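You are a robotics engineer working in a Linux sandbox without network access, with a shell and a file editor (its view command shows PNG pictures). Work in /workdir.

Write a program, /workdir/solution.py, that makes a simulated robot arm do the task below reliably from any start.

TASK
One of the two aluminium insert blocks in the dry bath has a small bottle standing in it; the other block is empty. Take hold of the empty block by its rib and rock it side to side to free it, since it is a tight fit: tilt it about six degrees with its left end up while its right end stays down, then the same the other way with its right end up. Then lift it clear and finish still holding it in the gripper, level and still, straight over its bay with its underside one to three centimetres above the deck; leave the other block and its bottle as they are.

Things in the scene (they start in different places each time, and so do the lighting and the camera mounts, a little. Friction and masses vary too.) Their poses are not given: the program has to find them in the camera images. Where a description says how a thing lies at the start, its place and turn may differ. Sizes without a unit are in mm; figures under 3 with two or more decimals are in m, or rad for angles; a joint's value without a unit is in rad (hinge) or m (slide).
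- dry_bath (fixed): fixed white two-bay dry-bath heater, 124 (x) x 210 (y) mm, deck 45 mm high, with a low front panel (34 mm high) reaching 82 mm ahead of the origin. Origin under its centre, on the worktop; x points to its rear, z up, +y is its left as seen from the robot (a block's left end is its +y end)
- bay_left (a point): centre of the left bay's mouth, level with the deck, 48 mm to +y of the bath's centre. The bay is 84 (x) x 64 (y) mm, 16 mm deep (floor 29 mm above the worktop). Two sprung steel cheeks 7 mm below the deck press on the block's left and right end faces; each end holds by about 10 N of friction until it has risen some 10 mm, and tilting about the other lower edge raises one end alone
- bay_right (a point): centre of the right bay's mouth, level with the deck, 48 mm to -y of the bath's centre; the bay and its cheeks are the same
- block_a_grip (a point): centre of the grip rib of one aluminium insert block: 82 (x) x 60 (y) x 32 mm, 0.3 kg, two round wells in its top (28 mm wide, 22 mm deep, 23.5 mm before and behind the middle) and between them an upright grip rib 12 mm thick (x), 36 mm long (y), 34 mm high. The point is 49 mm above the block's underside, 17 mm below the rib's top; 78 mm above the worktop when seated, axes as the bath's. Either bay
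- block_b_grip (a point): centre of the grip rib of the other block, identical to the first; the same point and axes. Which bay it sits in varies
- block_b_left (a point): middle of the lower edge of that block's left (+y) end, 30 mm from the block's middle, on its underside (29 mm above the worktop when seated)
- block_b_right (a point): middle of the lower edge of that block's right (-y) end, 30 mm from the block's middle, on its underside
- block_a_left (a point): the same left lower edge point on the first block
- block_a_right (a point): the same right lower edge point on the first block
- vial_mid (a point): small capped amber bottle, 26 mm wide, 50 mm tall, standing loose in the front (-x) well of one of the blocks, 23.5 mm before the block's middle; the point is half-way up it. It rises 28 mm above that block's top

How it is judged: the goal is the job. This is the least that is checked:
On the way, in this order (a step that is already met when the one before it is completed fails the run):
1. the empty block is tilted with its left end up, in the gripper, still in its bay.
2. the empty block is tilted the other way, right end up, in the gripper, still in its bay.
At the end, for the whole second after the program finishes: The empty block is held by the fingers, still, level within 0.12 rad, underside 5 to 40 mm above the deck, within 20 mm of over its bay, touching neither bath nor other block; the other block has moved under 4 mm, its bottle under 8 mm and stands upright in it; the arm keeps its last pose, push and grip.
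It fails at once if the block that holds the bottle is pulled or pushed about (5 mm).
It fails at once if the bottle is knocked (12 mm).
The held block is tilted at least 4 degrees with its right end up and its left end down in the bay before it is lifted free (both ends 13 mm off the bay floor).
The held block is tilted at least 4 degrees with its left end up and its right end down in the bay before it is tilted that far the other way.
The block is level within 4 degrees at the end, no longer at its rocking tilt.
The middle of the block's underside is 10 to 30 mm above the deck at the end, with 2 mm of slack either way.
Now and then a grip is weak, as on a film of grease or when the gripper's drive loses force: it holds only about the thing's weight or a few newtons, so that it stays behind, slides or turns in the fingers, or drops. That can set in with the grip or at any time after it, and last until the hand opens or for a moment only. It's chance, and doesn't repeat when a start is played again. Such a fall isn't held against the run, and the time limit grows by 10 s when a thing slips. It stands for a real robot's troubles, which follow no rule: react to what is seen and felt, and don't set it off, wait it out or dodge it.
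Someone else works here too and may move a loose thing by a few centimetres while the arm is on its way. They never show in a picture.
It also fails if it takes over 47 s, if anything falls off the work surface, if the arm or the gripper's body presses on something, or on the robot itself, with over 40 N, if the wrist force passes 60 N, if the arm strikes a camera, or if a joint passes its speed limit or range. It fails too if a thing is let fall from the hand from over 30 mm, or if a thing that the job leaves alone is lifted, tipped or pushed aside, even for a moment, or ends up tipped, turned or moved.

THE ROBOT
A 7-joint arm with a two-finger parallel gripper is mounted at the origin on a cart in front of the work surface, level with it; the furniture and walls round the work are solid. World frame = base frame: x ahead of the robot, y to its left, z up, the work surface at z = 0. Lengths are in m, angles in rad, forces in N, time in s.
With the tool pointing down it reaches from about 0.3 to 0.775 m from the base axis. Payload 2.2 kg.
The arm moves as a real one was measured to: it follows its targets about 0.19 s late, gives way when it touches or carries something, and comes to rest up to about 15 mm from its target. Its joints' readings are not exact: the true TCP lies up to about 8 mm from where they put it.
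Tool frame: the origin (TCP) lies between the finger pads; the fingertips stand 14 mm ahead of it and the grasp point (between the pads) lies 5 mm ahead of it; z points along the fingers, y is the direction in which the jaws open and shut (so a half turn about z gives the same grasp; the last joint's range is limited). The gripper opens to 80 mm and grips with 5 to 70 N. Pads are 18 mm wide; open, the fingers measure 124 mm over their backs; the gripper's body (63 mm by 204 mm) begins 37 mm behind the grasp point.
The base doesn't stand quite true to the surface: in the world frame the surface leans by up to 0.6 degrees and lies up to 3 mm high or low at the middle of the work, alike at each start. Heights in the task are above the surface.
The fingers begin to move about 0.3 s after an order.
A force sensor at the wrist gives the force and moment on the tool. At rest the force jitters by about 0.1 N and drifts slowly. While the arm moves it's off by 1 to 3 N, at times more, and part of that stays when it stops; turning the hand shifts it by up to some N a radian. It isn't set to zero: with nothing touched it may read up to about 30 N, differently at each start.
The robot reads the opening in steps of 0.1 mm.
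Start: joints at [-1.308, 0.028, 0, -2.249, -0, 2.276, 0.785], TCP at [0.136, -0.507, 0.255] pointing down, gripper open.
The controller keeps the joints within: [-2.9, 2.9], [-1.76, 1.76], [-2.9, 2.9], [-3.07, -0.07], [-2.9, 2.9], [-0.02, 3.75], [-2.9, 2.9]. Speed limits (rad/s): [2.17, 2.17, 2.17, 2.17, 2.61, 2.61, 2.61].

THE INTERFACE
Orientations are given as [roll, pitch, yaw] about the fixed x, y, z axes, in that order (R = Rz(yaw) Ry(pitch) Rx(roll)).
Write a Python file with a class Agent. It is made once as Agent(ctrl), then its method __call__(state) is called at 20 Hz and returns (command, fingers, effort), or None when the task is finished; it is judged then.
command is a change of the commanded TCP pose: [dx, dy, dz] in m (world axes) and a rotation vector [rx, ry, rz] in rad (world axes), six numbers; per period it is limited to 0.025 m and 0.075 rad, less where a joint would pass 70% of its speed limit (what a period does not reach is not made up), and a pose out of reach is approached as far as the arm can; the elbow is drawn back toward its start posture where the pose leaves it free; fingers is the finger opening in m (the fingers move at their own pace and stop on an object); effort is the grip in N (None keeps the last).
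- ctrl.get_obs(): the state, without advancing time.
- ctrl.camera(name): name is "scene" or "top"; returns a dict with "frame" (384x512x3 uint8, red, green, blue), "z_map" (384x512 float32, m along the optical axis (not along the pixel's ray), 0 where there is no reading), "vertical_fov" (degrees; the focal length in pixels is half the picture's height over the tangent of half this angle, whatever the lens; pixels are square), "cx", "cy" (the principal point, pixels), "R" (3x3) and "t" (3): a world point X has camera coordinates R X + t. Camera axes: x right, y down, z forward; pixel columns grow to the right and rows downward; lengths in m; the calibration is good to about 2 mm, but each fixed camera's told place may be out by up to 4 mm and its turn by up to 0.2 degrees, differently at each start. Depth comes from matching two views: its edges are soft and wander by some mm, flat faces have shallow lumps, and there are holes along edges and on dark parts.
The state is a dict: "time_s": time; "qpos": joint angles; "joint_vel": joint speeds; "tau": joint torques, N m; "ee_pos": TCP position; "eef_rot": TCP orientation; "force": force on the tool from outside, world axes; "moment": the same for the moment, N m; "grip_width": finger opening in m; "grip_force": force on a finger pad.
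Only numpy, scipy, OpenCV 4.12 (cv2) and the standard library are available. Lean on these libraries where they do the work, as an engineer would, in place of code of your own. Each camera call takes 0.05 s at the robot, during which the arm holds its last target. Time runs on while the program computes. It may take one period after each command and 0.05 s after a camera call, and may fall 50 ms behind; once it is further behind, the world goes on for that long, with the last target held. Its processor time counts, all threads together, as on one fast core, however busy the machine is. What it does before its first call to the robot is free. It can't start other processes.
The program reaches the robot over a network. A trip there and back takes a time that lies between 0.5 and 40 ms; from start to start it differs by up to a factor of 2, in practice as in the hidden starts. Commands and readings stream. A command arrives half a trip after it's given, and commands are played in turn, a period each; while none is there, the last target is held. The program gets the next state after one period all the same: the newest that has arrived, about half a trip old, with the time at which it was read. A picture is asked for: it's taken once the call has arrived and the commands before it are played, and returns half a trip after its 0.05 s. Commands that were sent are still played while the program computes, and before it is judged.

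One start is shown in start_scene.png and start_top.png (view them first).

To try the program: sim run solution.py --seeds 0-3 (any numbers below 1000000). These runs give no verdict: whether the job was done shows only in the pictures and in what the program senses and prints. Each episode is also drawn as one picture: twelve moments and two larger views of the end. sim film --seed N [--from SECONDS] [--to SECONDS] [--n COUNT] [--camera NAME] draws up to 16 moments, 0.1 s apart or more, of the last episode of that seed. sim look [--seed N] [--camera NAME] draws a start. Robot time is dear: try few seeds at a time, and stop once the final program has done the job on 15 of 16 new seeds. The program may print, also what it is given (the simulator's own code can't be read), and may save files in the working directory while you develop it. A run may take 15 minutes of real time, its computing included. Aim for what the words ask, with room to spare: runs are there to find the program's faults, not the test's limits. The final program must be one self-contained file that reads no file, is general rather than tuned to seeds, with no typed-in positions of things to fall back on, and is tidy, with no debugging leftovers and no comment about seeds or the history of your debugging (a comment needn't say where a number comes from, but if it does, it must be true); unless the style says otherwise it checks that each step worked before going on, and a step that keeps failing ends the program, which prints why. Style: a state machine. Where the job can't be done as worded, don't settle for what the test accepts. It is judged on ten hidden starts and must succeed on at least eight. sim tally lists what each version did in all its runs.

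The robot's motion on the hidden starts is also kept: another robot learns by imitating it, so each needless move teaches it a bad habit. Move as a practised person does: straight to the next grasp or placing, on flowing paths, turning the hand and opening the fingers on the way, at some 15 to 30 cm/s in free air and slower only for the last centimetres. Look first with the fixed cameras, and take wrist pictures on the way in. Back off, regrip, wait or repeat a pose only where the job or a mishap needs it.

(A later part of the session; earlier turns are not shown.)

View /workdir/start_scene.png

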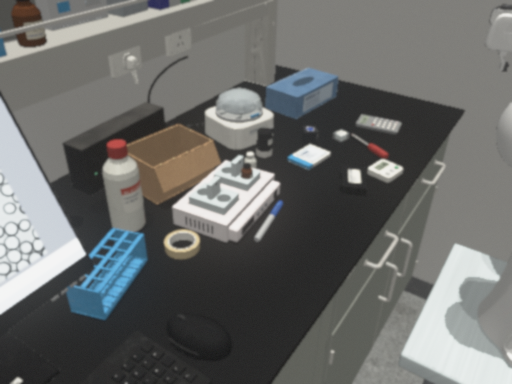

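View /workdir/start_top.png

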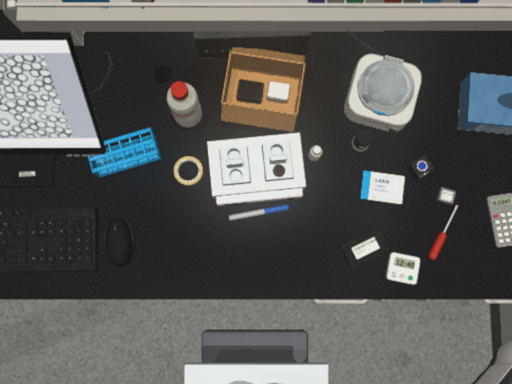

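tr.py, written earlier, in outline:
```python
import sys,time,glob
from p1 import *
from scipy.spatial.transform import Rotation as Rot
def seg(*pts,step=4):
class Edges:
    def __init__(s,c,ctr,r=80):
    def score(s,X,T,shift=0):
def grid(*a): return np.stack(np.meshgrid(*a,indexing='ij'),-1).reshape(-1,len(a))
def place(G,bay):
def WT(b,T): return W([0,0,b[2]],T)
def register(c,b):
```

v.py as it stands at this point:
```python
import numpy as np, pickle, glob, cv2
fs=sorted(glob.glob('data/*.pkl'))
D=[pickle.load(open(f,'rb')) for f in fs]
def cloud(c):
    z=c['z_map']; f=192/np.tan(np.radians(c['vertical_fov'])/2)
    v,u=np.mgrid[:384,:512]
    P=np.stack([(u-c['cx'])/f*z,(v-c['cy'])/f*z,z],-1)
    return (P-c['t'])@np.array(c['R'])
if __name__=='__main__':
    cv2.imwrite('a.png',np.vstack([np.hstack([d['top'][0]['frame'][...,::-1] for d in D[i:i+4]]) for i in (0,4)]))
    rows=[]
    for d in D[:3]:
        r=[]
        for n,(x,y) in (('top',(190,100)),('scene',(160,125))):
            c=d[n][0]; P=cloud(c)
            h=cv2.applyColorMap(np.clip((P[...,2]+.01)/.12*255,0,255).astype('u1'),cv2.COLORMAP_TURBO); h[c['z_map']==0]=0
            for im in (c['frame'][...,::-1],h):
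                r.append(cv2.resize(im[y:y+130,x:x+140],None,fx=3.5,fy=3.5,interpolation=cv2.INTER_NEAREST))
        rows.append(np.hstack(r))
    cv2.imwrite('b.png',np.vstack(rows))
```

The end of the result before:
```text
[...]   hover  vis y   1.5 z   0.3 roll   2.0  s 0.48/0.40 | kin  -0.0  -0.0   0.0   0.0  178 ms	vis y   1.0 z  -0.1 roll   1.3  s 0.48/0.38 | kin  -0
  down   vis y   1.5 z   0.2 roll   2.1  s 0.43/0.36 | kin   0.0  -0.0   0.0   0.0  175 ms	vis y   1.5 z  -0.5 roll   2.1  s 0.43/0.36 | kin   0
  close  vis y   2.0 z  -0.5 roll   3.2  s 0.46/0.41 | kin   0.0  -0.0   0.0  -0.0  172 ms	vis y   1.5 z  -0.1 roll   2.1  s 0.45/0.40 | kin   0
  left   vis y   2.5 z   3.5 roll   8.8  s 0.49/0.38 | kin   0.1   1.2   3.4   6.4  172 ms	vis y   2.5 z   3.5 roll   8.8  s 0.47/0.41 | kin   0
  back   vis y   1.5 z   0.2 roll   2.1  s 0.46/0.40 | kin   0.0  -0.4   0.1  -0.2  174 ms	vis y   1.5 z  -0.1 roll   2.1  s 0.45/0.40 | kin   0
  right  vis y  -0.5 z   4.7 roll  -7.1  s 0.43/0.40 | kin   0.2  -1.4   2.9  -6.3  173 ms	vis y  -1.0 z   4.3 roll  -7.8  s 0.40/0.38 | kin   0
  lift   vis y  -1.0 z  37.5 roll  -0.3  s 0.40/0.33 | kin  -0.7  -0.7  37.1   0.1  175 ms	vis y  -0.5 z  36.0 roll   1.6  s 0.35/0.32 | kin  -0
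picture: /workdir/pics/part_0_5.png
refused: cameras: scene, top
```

```bash
cd /workdir; cat > tr2.py <<'E'
import sys
from tr import *
import tr
tr.GAM=1.5
for f in sorted(glob.glob('log/ex*')):
    d=pickle.load(open(f,'rb')); b=d['b']; pics=[p for p in d['pics'] if p[1]=='scene']
    sh,q=register(pics[0][2],b); print(f)
    for tag,n,c,st in pics:
        if tag=='lift':continue
        c=dict(c,cx=c['cx']+sh[0],cy=c['cy']+sh[1])
        E=Edges(c,W(b,np.array([0,d['y'],.07])),45)
        a=np.radians(np.arange(-10,10.1,.25)); G=np.c_[.009*a,.03*abs(np.sin(a)),a]
        X,T,v=place(G,d['y']); S=E.score(W(b,X),WT(b,T))*v
        P=BLOCK[:,:3].round(4)
        grp=dict(all=~BOT,lefttop=(P[:,2]==.032)&(P[:,1]==.03),fronttop=(P[:,2]==.032)&(P[:,0]==-.041),rib=(P[:,1]==.018)&(abs(P[:,0])<=.006),vert=(BLOCK[:,5]==1)&(abs(P[:,1])==.03))
        print('  %-6s'%tag,*['%s %5.1f (%.2f)'%(k,np.degrees(a[S[:,m].mean(1).argmax()]),S[:,m].mean(1).max()) for k,m in grp.items()])
E
python tr2.py
```

View /workdir/pics/part_0_5.png

```text
log/ex2_460_107.pkl
  look   all   0.2 (0.29) lefttop   0.2 (0.80) fronttop   0.0 (0.57) rib   4.2 (0.05) vert   0.0 (0.11)
  down   all   0.5 (0.32) lefttop   0.8 (0.76) fronttop   0.0 (0.51) rib   0.2 (0.16) vert   3.0 (0.18)
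  close  all   1.0 (0.29) lefttop   1.2 (0.78) fronttop   0.0 (0.48) rib   1.0 (0.12) vert   5.8 (0.17)
  left   all   6.8 (0.29) lefttop   6.8 (0.66) fronttop   5.0 (0.54) rib  -9.2 (0.18) vert   9.8 (0.16)
  right  all  -3.5 (0.25) lefttop  -4.0 (0.69) fronttop  -1.8 (0.38) rib  -1.0 (0.18) vert   0.0 (0.10)
log/ex2_486_-7.pkl
  look   all   0.5 (0.29) lefttop   0.2 (0.78) fronttop   0.0 (0.49) rib   2.0 (0.21) vert   0.0 (0.10)
  down   all   0.8 (0.21) lefttop   0.8 (0.50) fronttop   0.2 (0.39) rib   3.5 (0.28) vert  -3.0 (0.04)
  close  all   0.8 (0.23) lefttop   0.5 (0.48) fronttop  -1.8 (0.36) rib   4.0 (0.21) vert  -3.5 (0.06)
  left   all   6.2 (0.18) lefttop   6.0 (0.40) fronttop   6.2 (0.32) rib  10.0 (0.21) vert   9.8 (0.18)
  right  all  -5.8 (0.25) lefttop  -5.8 (0.55) fronttop  -5.5 (0.35) rib  -1.8 (0.23) vert  -8.5 (0.13)
log/ex2_542_4.pkl
  look   all   0.0 (0.31) lefttop  -0.2 (0.78) fronttop   0.0 (0.51) rib   2.0 (0.15) vert   0.0 (0.14)
  down   all   0.2 (0.22) lefttop   0.2 (0.47) fronttop   0.0 (0.43) rib   1.2 (0.12) vert   0.0 (0.13)
  close  all   1.5 (0.19) lefttop   1.2 (0.43) fronttop   0.0 (0.27) rib   2.2 (0.16) vert   8.5 (0.09)
  left   all   6.2 (0.24) lefttop   6.2 (0.75) fronttop   3.2 (0.40) rib   4.5 (0.16) vert   8.5 (0.07)
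  right  all  -2.5 (0.29) lefttop  -2.2 (0.73) fronttop  -3.0 (0.43) rib   0.2 (0.18) vert   0.0 (0.14)
log/ex2_543_15.pkl
  look   all   0.5 (0.28) lefttop   0.2 (0.65) fronttop   0.0 (0.46) rib   1.2 (0.15) vert   0.0 (0.10)
  down   all   2.0 (0.09) lefttop   5.2 (0.16) fronttop -10.0 (0.08) rib   3.5 (0.17) vert  -5.8 (0.09)
  close  all   2.8 (0.13) lefttop   5.2 (0.14) fronttop   1.8 (0.09) rib   5.5 (0.31) vert   3.0 (0.09)
  left   all   6.8 (0.13) lefttop   6.5 (0.30) fronttop  -3.5 (0.09) rib  10.0 (0.30) vert   8.8 (0.11)
  right  all  -5.8 (0.12) lefttop  -2.5 (0.08) fronttop   4.8 (0.13) rib  -2.8 (0.19) vert  -8.5 (0.10)
log/ex_547_-13.pkl
  look   all   0.0 (0.32) lefttop  -0.5 (0.69) fronttop   0.0 (0.64) rib   1.8 (0.33) vert   3.0 (0.14)
  hover  all   0.2 (0.33) lefttop   0.2 (0.71) fronttop   0.0 (0.66) rib   1.5 (0.35) vert   8.5 (0.13)
  down   all   0.5 (0.30) lefttop   0.2 (0.72) fronttop   0.0 (0.29) rib   1.5 (0.38) vert   0.0 (0.15)
  close  all   0.5 (0.30) lefttop   0.2 (0.70) fronttop   0.5 (0.32) rib   1.5 (0.41) vert   0.0 (0.19)
  left   all   7.3 (0.37) lefttop   7.0 (0.63) fronttop   7.0 (0.44) rib   9.0 (0.42) vert   6.0 (0.25)
  back   all   0.5 (0.32) lefttop   0.2 (0.72) fronttop   0.5 (0.33) rib   1.8 (0.40) vert   0.0 (0.20)
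  right  all  -7.0 (0.26) lefttop  -7.8 (0.70) fronttop  -7.3 (0.31) rib  -4.0 (0.36) vert  -7.8 (0.13)
```

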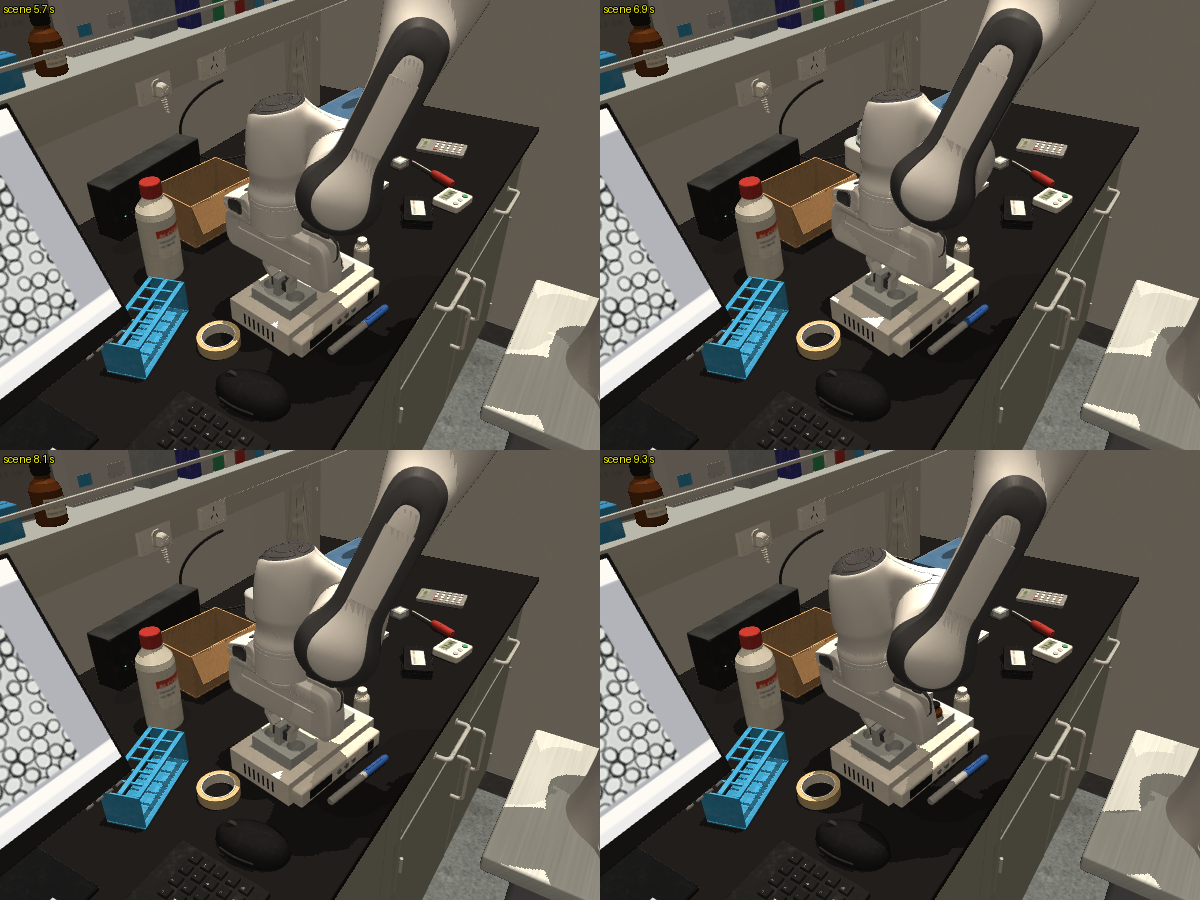

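```bash
cd /workdir; cat > solution.py <<'E'
"""Rock the empty insert block of a dry bath free and hold it above its bay.

States:  look -> approach -> grip -> rock -> lift -> inspect -> finished
Mishaps: reseat (slip while rocking), set_down (slip while carrying),
         regrasp (open and take the rib again), trim (correct the held pose).

Poses are [x, y, z, roll, pitch, yaw] in the bath's frame, in m and rad. A hand
with zero angles points down with its jaws across the rib. Positive roll raises
the left end.
"""
from collections import Counter, deque

import cv2
import numpy as np
from scipy.spatial.transform import Rotation

DT = 0.05
X, Y, Z, ROLL, PITCH, YAW = range(6)
AXIS = np.eye(6)

# The bath and its blocks.
DECK = 0.045
BAY_FLOOR = 0.029
BAY_Y = 0.048
BLOCK_HALF_Y = 0.030
CHEEK_HEIGHT = 0.009            # above the bay floor
RIB_THICKNESS = 0.012
BOTTLE_X, BOTTLE_TOP = -0.0235, 0.089

# The job.
GRASP_Z = 0.085                 # TCP height: fingertips 10 mm above the block's top
TIP_GAP = 0.010
HOVER = 0.055                   # the way in stays this far above the grasp
TILT = np.radians(6.2)
RISE = DECK + 0.020 - BAY_FLOOR
OPENING = 0.056
GRIP_FORCE = 70.0
PRESS = 7.0                     # N, keeps the low end down while rocking
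SEATING_PRESS = 20.0            # N, pushes a tilted block flat again
CRUISE = 0.28                   # m/s
MAX_TRIES = 4

# The arm.
LAG_PERIODS = 5
STIFFNESS = 450.0               # N/m, vertical, roughly
CARRY_SAG = 0.008               # under the block's weight
WRIST_LIMIT = 2.7               # of the last joint, with room left for rocking


class GiveUp(Exception):
    """A step cannot be completed."""


def ease(u):
    """Minimum-jerk progress for u in 0..1."""
    u = np.clip(u, 0.0, 1.0)
    return u ** 3 * (10 - 15 * u + 6 * u * u)


def grid(*axes):
    return np.stack(np.meshgrid(*axes, indexing="ij"), -1).reshape(-1, len(axes))


def search(score, centre, step, reach, rounds=3):
    """Maximise score over a grid of +-reach steps round centre, then over finer grids."""
    step = np.array(step, float)
    for _ in range(rounds):
        candidates = centre + grid(*[np.arange(-n, n + 1) for n in reach]) * step
        scores = score(candidates)
        centre = candidates[scores.argmax()]
        step, reach = step / 3, [3] * len(step)
    return centre, scores.max()


# ---------------------------------------------------------------- vision

def outline(*corners, spacing=4):
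    """Sample a polyline given in mm: rows of a point (m) and its direction."""
    rows = []
    for a, b in zip(np.array(corners[:-1], float), np.array(corners[1:], float)):
        length = np.linalg.norm(b - a)
        n = round(length / spacing)
        rows += [np.r_[(a + (b - a) * (i + 0.5) / n) / 1000, (b - a) / length] for i in range(n)]
    return np.array(rows)


def placed(edges, rotation, origin):
    """Move sampled edges rigidly, to one pose or to a stack of poses."""
    turn = np.swapaxes(rotation.as_matrix(), -1, -2)
    points = edges[..., :3] @ turn + np.asarray(origin)[..., None, :]
    return np.concatenate([points, edges[..., 3:] @ turn], -1)


BATH_FROM_ABOVE = np.vstack([
    outline((-62, 105, 45), (62, 105, 45), (62, -105, 45), (-62, -105, 45)),
    outline((-82, -90, 34), (-82, 90, 34))])
BATH_FROM_SIDE = np.vstack([
    outline((62, 105, 45), (62, -105, 45), (-62, -105, 45), (-62, 105, 45),
            (62, 105, 45), (62, 105, 0), (-62, 105, 0), (-62, 105, 45)),
    *[outline((41, y + 30, 61), (-41, y + 30, 61), (-41, y - 30, 61)) for y in (-48, 48)]])
BLOCK_UNDERSIDE = outline((41, 30, 0), (-41, 30, 0), (-41, -30, 0))
BLOCK_EDGES = np.vstack([
    BLOCK_UNDERSIDE,
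    outline((41, 0, 32), (41, 30, 32), (-41, 30, 32), (-41, -30, 32)),
    *[outline((x, y, 0), (x, y, 32)) for x, y in ((41, 30), (-41, 30), (-41, -30))]])


class Picture:
    """A camera picture that can rate how well a model's edges lie on its own."""

    ZOOM = 3

    def __init__(self, shot, shift=(0.0, 0.0)):
        self.rgb, self.depth = shot["frame"], shot["z_map"]
        self.R, self.t = np.array(shot["R"]), np.array(shot["t"])
        self.focal = self.rgb.shape[0] / 2 / np.tan(np.radians(shot["vertical_fov"]) / 2)
        self.centre = np.array([shot["cx"], shot["cy"]]) + shift
        self.corner = self.ridges = None

    def project(self, points):
        p = points @ self.R.T + self.t
        return p[..., :2] / p[..., 2:] * self.focal + self.centre

    def sample(self, image, points):
        """Values of image where a 2-D array of world points appears."""
        return cv2.remap(image, self.project(points).astype(np.float32), None, cv2.INTER_LINEAR)

    def find_edges(self, point, radius):
        """Find edges within radius pixels of a point, faint ones counting like strong ones."""
        middle = np.round(self.project(point))
        self.corner = middle - radius
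        patch = cv2.getRectSubPix(self.rgb, (2 * radius + 1,) * 2, tuple(middle))
        light = 58 * (patch.astype(np.float32) / 128) ** 2.2
        light = cv2.resize(light, None, fx=self.ZOOM, fy=self.ZOOM, interpolation=cv2.INTER_CUBIC)
        light = cv2.GaussianBlur(light, (0, 0), 1.5)
        gx = cv2.Sobel(light, -1, 1, 0, scale=self.ZOOM / 8)
        gy = cv2.Sobel(light, -1, 0, 1, scale=self.ZOOM / 8)
        over_colours = np.full(3, 1 / 3, np.float32)
        tensor = np.dstack([g @ over_colours for g in (gx * gx, gx * gy, gy * gy)])
        disc = cv2.getStructuringElement(cv2.MORPH_ELLIPSE, (9, 9))
        strongest = cv2.dilate(tensor[..., 0] + tensor[..., 2], disc)
        self.ridges = tensor / (strongest + 0.3)[..., None]

    def edge_match(self, edges):
        """Score, 0..1, for each of a stack of sampled edge sets in the world."""
        uv = self.project(edges[..., :3])
        along = self.project(edges[..., :3] + 0.001 * edges[..., 3:]) - uv
        du, dv = along[..., 0], along[..., 1]
        where = (uv - self.corner + 0.5) * self.ZOOM - 0.5
        s = cv2.remap(self.ridges, where.astype(np.float32), None, cv2.INTER_LINEAR)
        across = (s[..., 0] * dv * dv - 2 * s[..., 1] * du * dv + s[..., 2] * du * du)
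        return ((across / (du * du + dv * dv)) ** 3).mean(-1)


def find_deck_roughly(top):
    """Best match of a bright rectangle at deck height in a plan view: x, y, yaw."""
    cell = 0.004
    xs, ys = np.arange(0.2, 0.9, cell), np.arange(-0.5, 0.5, cell)
    plan = grid(xs, ys, [DECK]).reshape(len(xs), len(ys), 3)
    depth = top.sample(cv2.medianBlur(top.depth, 5), plan)
    at_height = abs(plan @ top.R[2] + top.t[2] - depth - 0.015) < 0.04
    white = top.sample(top.rgb.min(2), plan).astype(np.float32) * at_height
    offsets = np.arange(-38, 39) * cell
    dx, dy = np.meshgrid(offsets, offsets, indexing="ij")
    matches = []
    for yaw in np.radians(np.arange(-45, 46, 3)):
        along = dx * np.cos(yaw) + dy * np.sin(yaw)
        across = dy * np.cos(yaw) - dx * np.sin(yaw)
        body = (along > -0.082) & (along < 0.062) & (abs(across) < 0.105)
        match = cv2.matchTemplate(white, body.astype(np.float32), cv2.TM_CCOEFF_NORMED)
        _, quality, _, (column, row) = cv2.minMaxLoc(match)
        matches.append((quality, xs[row] - offsets[0], ys[column] - offsets[0], yaw))
    quality, *pose = max(matches)
    return np.array(pose), quality


class Bath:
    """The bath as found in the two fixed cameras, and what is seen of its blocks."""

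    def __init__(self, top_shot, scene_shot):
        top = Picture(top_shot)
        self._fit_from_above(top)
        self.bay_y = self._empty_bay(top)
        self._fit_from_side(top, Picture(scene_shot))

    def to_world(self, points):
        return points @ self.rotation.as_matrix().T + self.origin

    def _fit_from_above(self, top):
        def score(poses):
            origins = np.c_[poses[:, :2], np.zeros(len(poses))]
            return top.edge_match(
                placed(BATH_FROM_ABOVE, Rotation.from_euler("z", poses[:, 2:]), origins))

        pose, likeness = find_deck_roughly(top)
        top.find_edges(np.r_[pose[:2], DECK], 75)
        pose, fit = search(score, pose, (0.0015, 0.0015, 0.015), (4, 4, 3))
        if likeness < 0.6 or fit < 0.4:
            raise GiveUp("the dry bath is not in the top picture")
        self.origin, self.yaw = np.r_[pose[:2], 0.0], pose[2]
        self.rotation = Rotation.from_euler("z", self.yaw)

    def _empty_bay(self, top):
        spot = grid(*[np.linspace(-0.007, 0.007, 7)] * 2, [0.0])
        wells = np.array([spot + (BOTTLE_X, y, BOTTLE_TOP) for y in (BAY_Y, -BAY_Y)])
        left, right = np.median(top.sample(top.rgb.min(2), self.to_world(wells)), axis=1)
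        if min(left, right) > 0.6 * max(left, right):
            raise GiveUp("cannot tell which block holds the bottle")
        return BAY_Y if left > right else -BAY_Y

    def _fit_from_side(self, top, scene):
        """Average out the cameras' calibration errors; register the scene camera to the bath."""
        def score(offsets):
            return scene.edge_match(
                placed(BATH_FROM_SIDE, self.rotation, self.origin + offsets @ scene.R[:2]))

        middle = self.origin + (0, 0, DECK)
        scene.find_edges(middle, 85)
        offset, fit = search(score, np.zeros(2), (0.0015, 0.0015), (12, 12))
        if fit < 0.2:
            raise GiveUp("the dry bath is not in the scene picture")
        rows = np.vstack([scene.R[:2], top.R[:2], [0, 0, 2]])
        change = np.linalg.lstsq(rows, np.r_[offset, 0, 0, 0], rcond=None)[0]
        self.origin = self.origin + change
        self.scene_shift = (scene.project(middle + offset @ scene.R[:2])
                            - scene.project(middle + change))

    def lifted_block(self, scene_shot, x):
        """The empty block's y offset, rise and roll, or None if it is not clear of its bay.

        The dark bay floor shows under a lifted block, even in the arm's shadow.
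        """
        scene = Picture(scene_shot, self.scene_shift)
        seat = np.array([x, self.bay_y, BAY_FLOOR])
        scene.find_edges(self.to_world(seat + (0, 0, RISE + 0.01)), 50)
        grey = scene.rgb.mean(2, dtype=np.float32) + 1

        def block_at(poses):
            origins = self.to_world(seat + np.c_[np.zeros(len(poses)), poses[:, :2]])
            return placed(BLOCK_EDGES, self.rotation * Rotation.from_euler("x", poses[:, 2:]), origins)

        def dark_below(edges):
            underside = edges[:, :len(BLOCK_UNDERSIDE), :3]
            above, below = (scene.sample(grey, underside + (0, 0, dz)) for dz in (0.003, -0.003))
            return np.clip(3 * (1 - below / above), -1, 1).mean(1)

        def score(poses):
            edges = block_at(poses)
            return scene.edge_match(edges) + 0.3 * dark_below(edges)

        pose, _ = search(score, np.array([0, RISE + 0.003, 0]), (0.0025, 0.0015, 0.04), (4, 11, 5))
        return pose if dark_below(block_at(pose[None]))[0] > 0.2 else None


# ---------------------------------------------------------------- arm

class Arm:
    """Follows poses in the bath's frame, making up for the arm's give."""

    def __init__(self, state, bath, hand_yaw):
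        self.bath = bath
        self.hand = Rotation.from_euler("xyz", [np.pi, 0, hand_yaw - bath.yaw])
        self.force_zero = np.zeros(3)
        self.forces = deque(maxlen=6)
        self.sense(state)
        self.target = self.pose.copy()          # where the hand should be
        self.commanded = self.pose.copy()       # what the controller has been told
        self.bias = np.zeros(6)                 # added to the target
        self.history = deque(maxlen=LAG_PERIODS + 1)
        self.opening = OPENING

    def sense(self, state):
        to_bath = self.bath.rotation.inv()
        turn = to_bath * Rotation.from_euler("xyz", state["eef_rot"]) * self.hand.inv()
        self.pose = np.r_[to_bath.apply(state["ee_pos"] - self.bath.origin), turn.as_euler("xyz")]
        self.forces.append(to_bath.apply(state["force"]))
        self.width, self.grip_force = state["grip_width"], state["grip_force"]
        self.joint_speed = np.abs(state["joint_vel"]).max()

    def zero_force(self):
        self.force_zero = np.median(self.forces, axis=0)

    @property
    def press(self):
        """Force with which the hand pushes down."""
        return np.mean(list(self.forces)[-2:], axis=0)[Z] - self.force_zero[Z]

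    def rebase(self):
        """Take the present pose as the target, without changing the command."""
        self.target = self.pose.copy()
        self.bias = self.commanded - self.target
        self.history.clear()

    def keep_pressing(self, force):
        self.bias[Z] += 2.0 * DT * (self.press - force) / STIFFNESS

    def follow(self, target, feedback=1.0):
        """One period's command. feedback weights the correction on each axis."""
        self.target = target
        self.history.append(target)
        error = feedback * (self.history[0] - self.pose)
        self.bias += DT * error * (3, 3, 3, 3, 2, 1.5)
        return self._command(target + self.bias + 0.6 * error)

    def hold(self):
        return self._command(self.commanded)

    def _command(self, pose):
        change = pose - self.commanded
        excess = max(1, np.linalg.norm(change[:3]) / 0.024, np.linalg.norm(change[3:]) / 0.072)
        before, self.commanded = self.commanded, self.commanded + change / excess
        turn = (Rotation.from_euler("xyz", self.commanded[3:])
                * Rotation.from_euler("xyz", before[3:]).inv())
        step = self.bath.rotation.apply([change[:3] / excess, turn.as_rotvec()])
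        return step.ravel(), self.opening, GRIP_FORCE


# ---------------------------------------------------------------- the job

class Agent:
    """Each state is a generator that yields commands and returns the next state."""

    def __init__(self, ctrl):
        self.ctrl = ctrl
        self.bath = self.arm = None
        self.grasp = None               # hand pose at which to close on the rib
        self.gripped = None             # hand pose when the grip was made
        self.unloaded_bias = None       # the arm's bias just before that
        self.tilts_left = [TILT, -TILT]
        self.trimmed = False
        self.tries = Counter()
        self.commands = self.run()

    def __call__(self, state):
        if self.arm:
            self.arm.sense(state)
        return next(self.commands, None)

    def run(self):
        try:
            state = self.look()
            while state:
                state = yield from state()
        except GiveUp as reason:
            print("Stopped:", reason)

    def mishap(self, step, what):
        self.tries[step] += 1
        if self.tries[step] >= MAX_TRIES:
            raise GiveUp(f"{step} failed {MAX_TRIES} times: {what}")
        print(f"{step}: {what}; trying again")

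    def on_rib(self):
        return abs(self.arm.width - RIB_THICKNESS) < 0.003

    def firm(self):
        return self.on_rib() and self.arm.grip_force > 0.5 * GRIP_FORCE

    def glide(self, goal, seconds, feedback=1.0):
        start, periods = self.arm.target, round(seconds / DT)
        for i in range(1, periods + 1):
            yield self.arm.follow(start + (goal - start) * ease(i / periods), feedback)

    def settle(self):
        """Close in on the target and come to rest."""
        arm = self.arm
        for _ in range(30):
            error = np.abs(arm.target - arm.pose)
            if error[:3].max() < 0.002 and error[ROLL:YAW].max() < 0.012 and arm.joint_speed < 0.03:
                break
            yield arm.follow(arm.target)

    def look(self):
        """Find the bath and the empty block, and choose which way round to turn the hand."""
        for attempt in range(1, MAX_TRIES + 1):
            try:
                self.bath = Bath(self.ctrl.camera("top"), self.ctrl.camera("scene"))
                break
            except GiveUp:
                if attempt == MAX_TRIES:
                    raise
        self.grasp = np.array([0, self.bath.bay_y, GRASP_Z, 0, 0, 0])
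        x, y, _ = self.bath.to_world(self.grasp[:3])
        hand_yaw = self.bath.yaw - np.pi / 2
        if np.arctan2(y, x) - hand_yaw + np.pi / 4 > WRIST_LIMIT:
            hand_yaw += np.pi
        self.arm = Arm(self.ctrl.get_obs(), self.bath, hand_yaw)
        return self.approach

    def approach(self):
        """Sweep to above the rib and curve down onto it."""
        arm = self.arm
        start, above = arm.target, self.grasp + HOVER * AXIS[Z]
        cruise = round(np.linalg.norm((above - start)[:3]) / CRUISE / DT)
        speed = np.convolve(np.ones(cruise), np.hanning(18)[1:-1])
        progress = np.cumsum(speed) / speed.sum()
        end = len(progress) - 1

        def path(i):
            sweep = start + (above - start) * progress[min(i, end)]
            return sweep - HOVER * AXIS[Z] * ease((i - end + 9) / 24)

        for i in range(end):
            yield arm.follow(path(i), np.clip((i - end + 7) / 8, 0, 1))
        return (yield from self.descend([path(i) for i in range(end, end + 16)]))

    def descend(self, path):
        """Follow the last of the way to the grasp, feeling for anything under the fingertips."""
        arm = self.arm
        arm.zero_force()
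        for i in range(len(path) + 40):
            error = np.abs(arm.pose - self.grasp)
            if i >= len(path) and error[:3].max() < 0.004:
                return self.grip
            if arm.press > 8:
                self.mishap("grasp", "the fingertips met something")
                if error[Z] < 0.015:
                    self.grasp[Z] = arm.pose[Z] + TIP_GAP
                arm.rebase()
                arm.bias[Z] = 0
                yield from self.glide(arm.target + TIP_GAP * AXIS[Z], 0.5)
                return self.regrasp
            yield arm.follow(path[min(i, len(path) - 1)])
        self.mishap("grasp", "the hand did not reach the rib")
        return self.regrasp

    def regrasp(self):
        """Open the fingers and go back to the grasp pose."""
        arm = self.arm
        arm.opening = OPENING
        for _ in range(20):
            if arm.width > 0.6 * OPENING:
                break
            yield arm.follow(arm.target, 0)
        start = arm.target
        periods = round((0.3 + 20 * np.linalg.norm((self.grasp - start)[:3])) / DT)
        return (yield from self.descend(
            [start + (self.grasp - start) * ease(i / periods) for i in range(1, periods + 1)]))

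    def grip(self):
        """Close on the rib; the arm gives way so that the fingers centre on it."""
        arm = self.arm
        arm.opening = 0.0
        for i in range(30):
            if self.firm():
                break
            untouched = arm.grip_force == 0 and arm.width > 2.5 * RIB_THICKNESS
            if untouched:
                arm.zero_force()
                self.unloaded_bias = arm.bias.copy()
            yield arm.follow(self.grasp, float(untouched))
        if not self.firm():
            self.mishap("grasp", f"closed to {arm.width * 1000:.0f} mm with {arm.grip_force:.0f} N")
            if not self.on_rib():
                # Too wide: the tips are caught in the wells. Too narrow: they are above the rib.
                self.grasp[Z] += 0.006 * np.sign(arm.width - RIB_THICKNESS)
            return self.regrasp
        yield arm.hold()
        arm.rebase()
        self.gripped = arm.pose.copy()
        self.trimmed = False
        return self.rock if self.tilts_left else self.lift

    def tilted(self, angle):
        """Hand pose with the block tilted: low edge on the floor, centred between the cheeks."""
        height = GRASP_Z - BAY_FLOOR
        rise = BLOCK_HALF_Y * abs(np.sin(angle)) - height * (1 - np.cos(angle))
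        return self.gripped + (0, -(height - CHEEK_HEIGHT) * np.sin(angle), rise, angle, 0, 0)

    def rock(self):
        """Tilt each way while pressing down.

        Pressed down, the hand can only rise if the block is turning about its
        lower edge, and it sinks as soon as the rib slides in the fingers.
        """
        arm = self.arm
        angle, elapsed = 0.0, 0
        while self.tilts_left:
            start, goal = angle, self.tilts_left[0]
            periods = round((0.4 + 5.5 * abs(goal - start)) / DT)
            for i in range(1, periods + 50):
                roll = arm.pose[ROLL] - self.gripped[ROLL]
                if not self.firm() or arm.pose[Z] < self.tilted(roll)[Z] - 0.0015:
                    self.mishap("rock", "the rib slipped in the fingers")
                    return self.reseat
                if i > periods and roll / goal > 0.95 and arm.press > 0.4 * PRESS:
                    break
                elapsed += 1
                if elapsed <= 4:
                    arm.bias[Z] -= PRESS / STIFFNESS / 4
                elif elapsed > 8:
                    arm.keep_pressing(PRESS)
                angle = start + (goal - start) * ease(i / periods)
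                yield arm.follow(self.tilted(angle), AXIS[ROLL])
            else:
                self.mishap("rock", "the block would not tilt")
                return self.reseat
            self.tilts_left.pop(0)
        return self.lift

    def reseat(self):
        """Loosen the grip and push the block flat with the fingertips, to rock from level again."""
        arm = self.arm
        arm.opening = RIB_THICKNESS + 0.003
        start, goal = arm.target, self.gripped - TIP_GAP * AXIS[Z]
        for i in range(1, 70):
            if i > 24 and arm.press > 0.8 * SEATING_PRESS:
                break
            arm.keep_pressing(SEATING_PRESS if i > 8 else PRESS)
            yield arm.follow(start + (goal - start) * ease((i - 6) / 14), AXIS[ROLL] * (i > 6))
        else:
            raise GiveUp("the block cannot be pushed back into its bay")
        self.grasp[Z] = arm.pose[Z] + TIP_GAP
        arm.rebase()
        loaded = arm.bias.copy()
        for i in range(1, 11):
            arm.bias = loaded + (self.unloaded_bias - loaded) * ease(i / 10)
            yield arm.follow(arm.target + (self.grasp - arm.target) * AXIS[Z] / (11 - i), 0)
        return self.regrasp

    def lift(self):
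        """Level the block while drawing it out of the cheeks, and bring it to rest above the bay."""
        arm = self.arm
        start, start_bias = arm.target, arm.bias[Z]
        goal = self.gripped + RISE * AXIS[Z]
        carrying_bias = self.unloaded_bias[Z] + CARRY_SAG
        periods, free = 32, False
        for i in range(1, periods + 80):
            if not self.firm():
                self.mishap("lift", "the grip was lost")
                return self.set_down
            risen = arm.pose[Z] - self.gripped[Z]
            if not free and risen > CHEEK_HEIGHT:
                free, arm.bias[Z] = True, carrying_bias
            if free and i > periods:
                yield from self.settle()
                return self.inspect
            if arm.press < -40:
                break
            if not free and i <= 8:
                arm.bias[Z] += (carrying_bias + CARRY_SAG - start_bias) / 8
            target = start + (goal - start) * ease(i / 20)
            target[Z] = start[Z] + (goal[Z] - start[Z]) * ease(i / periods)
            clear = float(risen > DECK - BAY_FLOOR)
            yield arm.follow(target, np.array([clear, clear, 1, 1, clear, 0]))
        self.mishap("lift", "the block is stuck")
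        self.tilts_left = [TILT, -TILT]
        return self.set_down

    def inspect(self):
        """See that the block hangs level at the right height, and is still held."""
        arm = self.arm
        yield arm.hold()
        block = self.bath.lifted_block(self.ctrl.camera("scene"), arm.pose[X] - self.gripped[X])
        arm.sense(self.ctrl.get_obs())
        if block is not None and self.firm():
            y, rise, roll = block
            if abs(y) < 0.008 and abs(rise - RISE) < 0.004 and abs(roll) < np.radians(2.2):
                print(f"Holding the block {(BAY_FLOOR + rise - DECK) * 1000:.0f} mm above the deck,"
                      f" {abs(np.degrees(roll)):.1f} degrees from level")
                return None
            if not self.trimmed and rise > RISE - 0.010:
                return lambda: self.trim(y, rise, roll)
        self.mishap("lift", "the block is not where the hand should hold it")
        return self.set_down

    def trim(self, y, rise, roll):
        """Make up for a block that sits a little out of place in a grip that holds."""
        self.trimmed = True
        swing = (GRASP_Z - BAY_FLOOR) * roll
        yield from self.glide(self.arm.pose + (0, swing - y, RISE - rise, -roll, 0, 0), 0.7)
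        yield from self.settle()
        return self.inspect

    def set_down(self):
        """Lower the block, if it is still in the fingers, until its bay carries it."""
        arm = self.arm
        arm.rebase()
        arm.bias = self.unloaded_bias.copy()
        start = arm.target
        for i in range(1, 40):
            if not self.on_rib() or arm.press > 5 or arm.pose[Z] < self.gripped[Z] + 0.002:
                break
            target = start + (self.gripped - start) * ease(i / 8)
            target[Z] = start[Z] + (self.gripped[Z] - start[Z]) * ease(i / 24)
            yield arm.follow(target)
        arm.rebase()
        arm.bias = self.unloaded_bias.copy()
        return self.regrasp
E
cat > t.py <<'E'
from solution import *
import pickle,glob,time
for f in sorted(glob.glob('data/*.pkl')):
    d=pickle.load(open(f,'rb'))
    for k in (0,1):
        t=time.time(); B=Bath(d['top'][k],d['scene'][k]); print(np.round(B.origin*1e3,1),round(np.degrees(B.yaw),2),B.bay_y,B.scene_shift.round(2),round(find_deck_roughly(Picture(d['top'][k]))[1],2),round(time.time()-t,2))
for f in sorted(glob.glob('log/ex*')):
    d=pickle.load(open(f,'rb')); B=Bath(d['pics'][0][2],d['pics'][1][2]); z=[p for p in d['pics'] if p[0]=='close'][0][3]; print(f)
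    for tag,n,c,st in d['pics'][2:]:
        if n=='top': continue
        p=B.rotation.inv().apply(st['ee_pos']-z['ee_pos']); t=time.time(); r=B.lifted_block(c,p[0]); print('  ',tag,(p*1e3).round(1),r if r is None else (r*[1e3,1e3,57.3]).round(1),round(time.time()-t,2))
E
python t.py
```

```text
Traceback (most recent call last):
  File "/workdir/t.py", line 6, in <module>
    t=time.time(); B=Bath(d['top'][k],d['scene'][k]); print(np.round(B.origin*1e3,1),round(np.degrees(B.yaw),2),B.bay_y,B.scene_shift.round(2),round(find_deck_roughly(Picture(d['top'][k]))[1],2),round(time.time()-t,2))
                     ~~~~^^^^^^^^^^^^^^^^^^^^^^^^^^^
  File "/workdir/solution.py", line 184, in __init__
    self._fit_from_side(top, Picture(scene_shot))
    ~~~~~~~~~~~~~~~~~~~^^^^^^^^^^^^^^^^^^^^^^^^^^
  File "/workdir/solution.py", line 219, in _fit_from_side
    offset, fit = search(score, np.zeros(2), (0.0015, 0.0015), (12, 12))
                  ~~~~~~^^^^^^^^^^^^^^^^^^^^^^^^^^^^^^^^^^^^^^^^^^^^^^^^
  File "/workdir/solution.py", line 69, in search
    scores = score(candidates)
  File "/workdir/solution.py", line 215, in score
    placed(BATH_FROM_SIDE, self.rotation, self.origin + offsets @ scene.R[:2]))
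    ~~~~~~^^^^^^^^^^^^^^^^^^^^^^^^^^^^^^^^^^^^^^^^^^^^^^^^^^^^^^^^^^^^^^^^^^^^
  File "/workdir/solution.py", line 91, in placed
    return np.concatenate([points, edges[..., 3:] @ turn], -1)
           ~~~~~~~~~~~~~~^^^^^^^^^^^^^^^^^^^^^^^^^^^^^^^^^^^^^
ValueError: all the input arrays must have same number of dimensions, but the array at index 0 has 3 dimension(s) and the array at index 1 has 2 dimension(s)
```

```bash
cd /workdir; sed -i 's|return np.concatenate(\[points, edges\[..., 3:\] @ turn\], -1)|return np.concatenate(np.broadcast_arrays(points, edges[..., 3:] @ turn), -1)|' solution.py; python t.py
```

```text
[ 5.752e+02 -1.850e+01 -1.000e-01] 2.9 0.048 [-0.78  0.11] 0.93 0.3
[ 5.752e+02 -1.850e+01 -1.000e-01] 2.9 0.048 [-0.78  0.11] 0.92 0.26
[544.8 -11.1  -0.9] -14.14 0.048 [0.68 2.26] 0.93 0.24
[544.8 -11.1  -0.9] -14.05 0.048 [0.68 2.26] 0.93 0.25
[5.317e+02 8.860e+01 2.000e-01] 15.38 0.048 [-0.35 -0.46] 0.93 0.3
[5.317e+02 8.860e+01 2.000e-01] 15.38 0.048 [-0.35 -0.46] 0.93 0.31
[ 5.404e+02 -4.140e+01 -2.000e-01] -16.76 0.048 [1.83 0.78] 0.94 0.35
[ 5.404e+02 -4.120e+01 -2.000e-01] -16.72 0.048 [1.83 0.79] 0.94 0.34
[5.443e+02 4.300e+00 3.000e-01] -14.62 0.048 [-0.8  -0.86] 0.93 0.4
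[5.443e+02 4.300e+00 3.000e-01] -14.62 0.048 [-0.8  -0.86] 0.92 0.33
[4.624e+02 1.077e+02 2.000e-01] -10.34 0.048 [-1.12 -0.61] 0.93 0.37
[4.624e+02 1.076e+02 2.000e-01] -10.34 0.048 [-1.07 -0.67] 0.92 0.3
[ 4.875e+02 -6.000e+00  1.000e-01] -4.15 -0.048 [-0.64 -0.33] 0.94 0.4
[ 4.875e+02 -6.000e+00  1.000e-01] -4.15 -0.048 [-0.64 -0.33] 0.94 0.29
[ 5.407e+02  1.460e+01 -4.000e-01] 6.76 -0.048 [0.99 1.06] 0.94 0.35
[ 5.407e+02  1.460e+01 -4.000e-01] 6.76 -0.048 [0.99 1.06] 0.94 0.26
log/ex2_460_107.pkl
   down [-1.7 -1.2  0.3] [ 1.4 33.8  0.8] 0.16
   close [0. 0. 0.] [-1.4 31.3  0. ] 0.23
   left [ 0.3 -4.6  2.2] [-4.4 33.5  5.1] 0.17
   right [-0.2  4.7  2.2] [ 0.8 32.8 -4.8] 0.17
   lift [0.4 0.5 4.9] [-1.7 35.8 -1. ] 0.14
   lift [ 2.3  2.  31.7] [ 1.7 31.   1. ] 0.15
   lift [-1.2 -0.8 37.3] [-1.7 36.2  0.8] 0.16
log/ex2_486_-7.pkl
   down [ 0.  -0.5  1. ] [-0.8 31.7  0.5] 0.17
   close [0. 0. 0.] [-0.8 32.2 -0.5] 0.15
   left [-0.1 -4.8  2.6] [-3.3 34.8  4.6] 0.15
   right [0.3 5.1 2.5] [ 1.4 33.3 -4.3] 0.14
   lift [0.4 0.1 3.9] [-0.3 34.8  2. ] 0.15
   lift [ 5.9 -0.5 32.6] [-0.3 33.2  0.3] 0.14
   lift [-0.1 -0.3 37. ] [-1.4 36.7 -0.5] 0.17
log/ex2_542_4.pkl
   down [-4.7 -1.  -0.9] [ 3.1 36.5 -2.3] 0.21
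   close [0. 0. 0.] [-3.3 30.7 -2.5] 0.21
   left [ 0.1 -4.5  1.9] [-5.3 32.8  4.3] 0.18
   right [0.2 4.6 2.2] [ 0.3 33.7 -6.1] 0.18
   lift [0.8 0.4 5.4] [-4.7 35.2 -3.3] 0.17
   lift [-0.1  1.1 30.6] [-0.6 29.5  0.8] 0.17
   lift [-1.  -0.4 37.3] [-1.7 36.5  0.5] 0.17
log/ex2_543_15.pkl
   down [ 0.9 -0.4  1.1] None 0.27
   close [0. 0. 0.] None 0.25
   left [-0.4 -4.9  3. ] None 0.2
   right [0.9 5.3 2.4] None 0.18
   lift [0.1 0.2 3.1] None 0.19
   lift [ 3.9 -0.8 31.6] [ 4.2 29.  12.2] 0.19
   lift [-0.4  0.  35.9] [ 4.2 31.  14.3] 0.2
log/ex_547_-13.pkl
   hover [-1.6 -0.7 53.6] [ 1.4 33.5  0.8] 0.2
   down [ 0.7 -0.1  0.3] [ -2.8  35.3 -14.5] 0.23
   close [0. 0. 0.] [ 0.  31.7  0.8] 0.17
   left [ 0.1 -4.9  3. ] [-3.1 34.7  7.1] 0.2
   back [-0.  -0.2  0.1] [ 0.8 31.2  3.6] 0.18
   right [0.3 4.6 2.5] [ 2.8 34.8 -6.6] 0.14
   lift [-0.6 -0.7 37.1] [-0.8 37.5 -0.5] 0.16
```

```bash
cd /workdir; cat > t2.py <<'E'
from solution import *
import pickle,glob,time
T=[]
for f in sorted(glob.glob('log/ex*')):
    d=pickle.load(open(f,'rb')); B=Bath(d['pics'][0][2],d['pics'][1][2]); c=[p for p in d['pics'] if p[1]=='scene'][-1][2]; S=Picture(c,B.scene_shift)
    o=(S.project(B.to_world(np.array([0,B.bay_y,.06])))-32).astype(int)
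    im=cv2.resize(c['frame'][o[1]:o[1]+64,o[0]:o[0]+64,::-1],None,fx=9,fy=9,interpolation=cv2.INTER_CUBIC)
    for z,col in((.029,(0,255,0)),(.045,(0,0,255))):
        q=((S.project(B.to_world(np.array([[x,B.bay_y+y,z] for x,y in((.042,.032),(-.042,.032),(-.042,-.032),(.042,-.032))])))-o+.5)*9).astype(int); cv2.polylines(im,[q],True,col)
    T.append(im); u=S.project(B.to_world(np.array([-.035,B.bay_y+.025,.045]))).astype(int)
    print(c['frame'][u[1]-22:u[1]+8,u[0]].mean(1).astype(int), np.percentile(c['frame'].mean(2),[10,25]))
T.append(T[0]*0); cv2.imwrite('a.png',np.vstack([np.hstack(T[:3]),np.hstack(T[3:6])]))
E
python t2.py
```

View /workdir/a.png

```text
[131 116 107 105 105 103 104 104 103 103 103 104 103 101  92  77  63  57
  55  56  56  55  56  60  76 112 149 171 180 180] [42. 48.]
[159 159 156 150 147 146 146 146 144 145 145 144 143 142 138 123 100  82
  76  75  75  75  77  83 102 132 155 173 200 224] [42.33333333 52.66666667]
[185 204 189 155 138 134 132 133 132 132 133 133 132 130 124 111  91  76
  70  69  70  69  72  79 113 164 207 221 224 224] [42.66666667 50.        ]
[108 106 108 109 111 112 112 111 112 114 114 114 114 114 112 107  93  72
  60  57  58  57  57  61  72  91 114 131 146 153] [46. 58.]
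[218 206 181 164 160 161 160 162 162 162 164 165 165 162 150 124  86  61
  57  61  70  84  95 111 146 202 232 239 239 239] [39.66666667 42.33333333]
```

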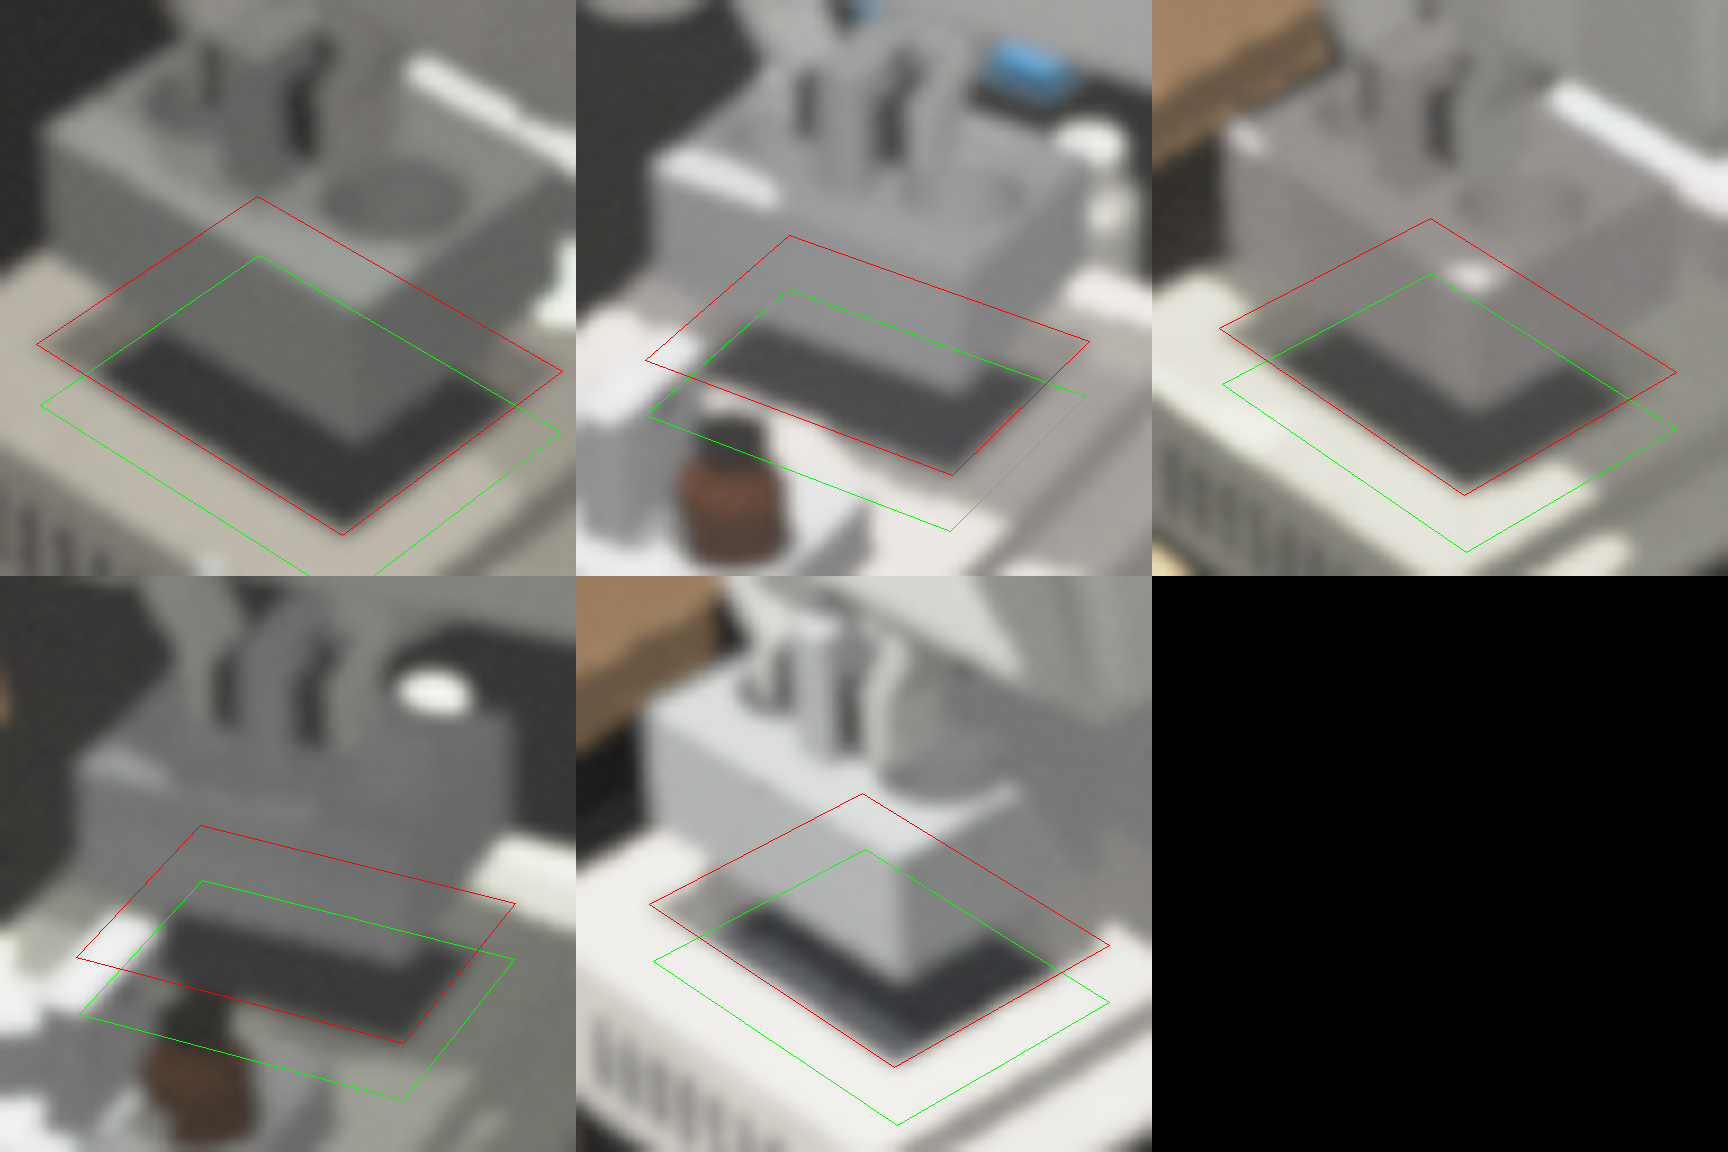

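```bash
cd /workdir; python - <<'E'
s=open('solution.py').read()
a=s.index("    def lifted_block"); b=s.index("# ---------------------------------------------------------------- arm")
s=s[:a]+'''    def _floor_window(self, scene):
        """Mask of the pixels that see the bay's floor through its mouth."""
        window = np.ones(scene.depth.shape, np.float32)
        for z in (BAY_FLOOR, DECK):
            corners = scene.project(self.to_world(BAY_CORNERS + (0, self.bay_y, z)))
            window *= cv2.fillConvexPoly(np.zeros_like(window), np.int32(16 * corners), 1, shift=4)
        return window

    def lifted_block(self, scene_shot, x):
        """The empty block's y offset, rise and roll, or None if it is not clear of its bay.

        The dark bay floor shows under a lifted block, even in the arm's shadow.
        """
        scene = Picture(scene_shot, self.scene_shift)
        seat = np.array([x, self.bay_y, BAY_FLOOR])
        scene.find_edges(self.to_world(seat + (0, 0, RISE + 0.01)), 50)
        grey = scene.rgb.mean(2, dtype=np.float32) + 1
        window = self._floor_window(scene)

        def block_at(poses, edges):
            origins = self.to_world(seat + np.c_[np.zeros(len(poses)), poses[:, :2]])
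            return placed(edges, self.rotation * Rotation.from_euler("x", poses[:, 2:]), origins)

        def dark_below(poses):
            edge = block_at(poses, BLOCK_UNDERSIDE)[..., :3]
            above, below = edge + (0, 0, 0.003), edge - (0, 0, 0.003)
            contrast = 1 - scene.sample(grey, below) / scene.sample(grey, above)
            return (np.clip(3 * contrast, -1, 1) * scene.sample(window, below)).mean(1)

        def score(poses):
            return (scene.edge_match(block_at(poses, BLOCK_EDGES)) + 0.3 * dark_below(poses)
                    - 0.2 * abs(poses[:, 2]))

        pose, _ = search(score, np.array([0, RISE + 0.003, 0]), (0.002, 0.0012, 0.04), (4, 13, 4))
        face = block_at(pose[None], BLOCK_LEFT_FACE)[..., :3]
        depth = scene.sample(cv2.medianBlur(scene.depth, 5), face)
        depth_error = np.median(depth - face @ scene.R[2] - scene.t[2])
        self.dbg = dark_below(pose[None])[0], depth_error, score(pose[None])[0]
        return pose if dark_below(pose[None])[0] > 0.15 and abs(depth_error) < 0.018 else None


'''+s[b:]
s=s.replace("BLOCK_UNDERSIDE = ","BAY_CORNERS = np.array([(42, 32, 0), (-42, 32, 0), (-42, -32, 0), (42, -32, 0)]) / 1000\nBLOCK_LEFT_FACE = outline((30, 30, 20), (-35, 30, 20))\nBLOCK_UNDERSIDE = ")
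open('solution.py','w').write(s)
E
sed -i 's/round(time.time()-t,2))$/np.round(getattr(B,"dbg",0),3),round(time.time()-t,2))/' t.py; python t.py | tail -n +17
```

```text
log/ex2_460_107.pkl
   down [-1.7 -1.2  0.3] None [0.446 0.038 0.365] 0.17
   close [0. 0. 0.] None [0.442 0.036 0.365] 0.16
   left [ 0.3 -4.6  2.2] None [0.365 0.041 0.305] 0.17
   right [-0.2  4.7  2.2] None [0.444 0.033 0.327] 0.13
   lift [0.4 0.5 4.9] None [0.421 0.039 0.347] 0.13
   lift [ 2.3  2.  31.7] [ 1.6 31.   1. ] [ 0.625 -0.     0.703] 0.14
   lift [-1.2 -0.8 37.3] [-1.8 36.5  0.3] [0.567 0.002 0.664] 0.13
log/ex2_486_-7.pkl
   down [ 0.  -0.5  1. ] None [0.176 0.028 0.223] 0.14
   close [0. 0. 0.] None [0.174 0.028 0.206] 0.17
   left [-0.1 -4.8  2.6] None [0.145 0.026 0.162] 0.18
   right [0.3 5.1 2.5] None [0.183 0.024 0.216] 0.15
   lift [0.4 0.1 3.9] None [0.151 0.029 0.216] 0.14
   lift [ 5.9 -0.5 32.6] [-0.2 33.7 -0.3] [ 0.5   -0.007  0.548] 0.15
   lift [-0.1 -0.3 37. ] [-1.3 36.9 -0.5] [ 0.505 -0.008  0.573] 0.16
log/ex2_542_4.pkl
   down [-4.7 -1.  -0.9] None [0.155 0.046 0.221] 0.18
   close [0. 0. 0.] None [0.197 0.021 0.207] 0.17
   left [ 0.1 -4.5  1.9] None [0.421 0.026 0.33 ] 0.16
   right [0.2 4.6 2.2] None [0.194 0.028 0.297] 0.15
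   lift [0.8 0.4 5.4] None [0.196 0.026 0.216] 0.17
   lift [-0.1  1.1 30.6] [-0.4 29.7  0.5] [ 0.605 -0.001  0.553] 0.15
   lift [-1.  -0.4 37.3] [-1.8 36.6  0.3] [0.506 0.002 0.525] 0.13
log/ex2_543_15.pkl
   down [ 0.9 -0.4  1.1] None [ 0.    -0.007  0.126] 0.14
   close [0. 0. 0.] None [-0.017  0.024  0.049] 0.13
   left [-0.4 -4.9  3. ] None [0.026 0.03  0.098] 0.14
   right [0.9 5.3 2.4] None [0.    0.028 0.059] 0.14
   lift [0.1 0.2 3.1] None [0.025 0.024 0.05 ] 0.14
   lift [ 3.9 -0.8 31.6] [ 0.  33.5 -1.5] [0.48  0.008 0.448] 0.13
   lift [-0.4  0.  35.9] [ 0.  35.9 -0.5] [0.513 0.006 0.455] 0.13
log/ex_547_-13.pkl
   hover [-1.6 -0.7 53.6] None [0.359 0.04  0.367] 0.17
   down [ 0.7 -0.1  0.3] None [0.312 0.028 0.291] 0.16
   close [0. 0. 0.] None [0.341 0.034 0.289] 0.17
   left [ 0.1 -4.9  3. ] None [0.255 0.03  0.264] 0.2
   back [-0.  -0.2  0.1] None [0.343 0.033 0.298] 0.19
   right [0.3 4.6 2.5] None [0.373 0.031 0.299] 0.2
   lift [-0.6 -0.7 37.1] [-0.7 37.4 -0.3] [0.55  0.001 0.628] 0.2
```

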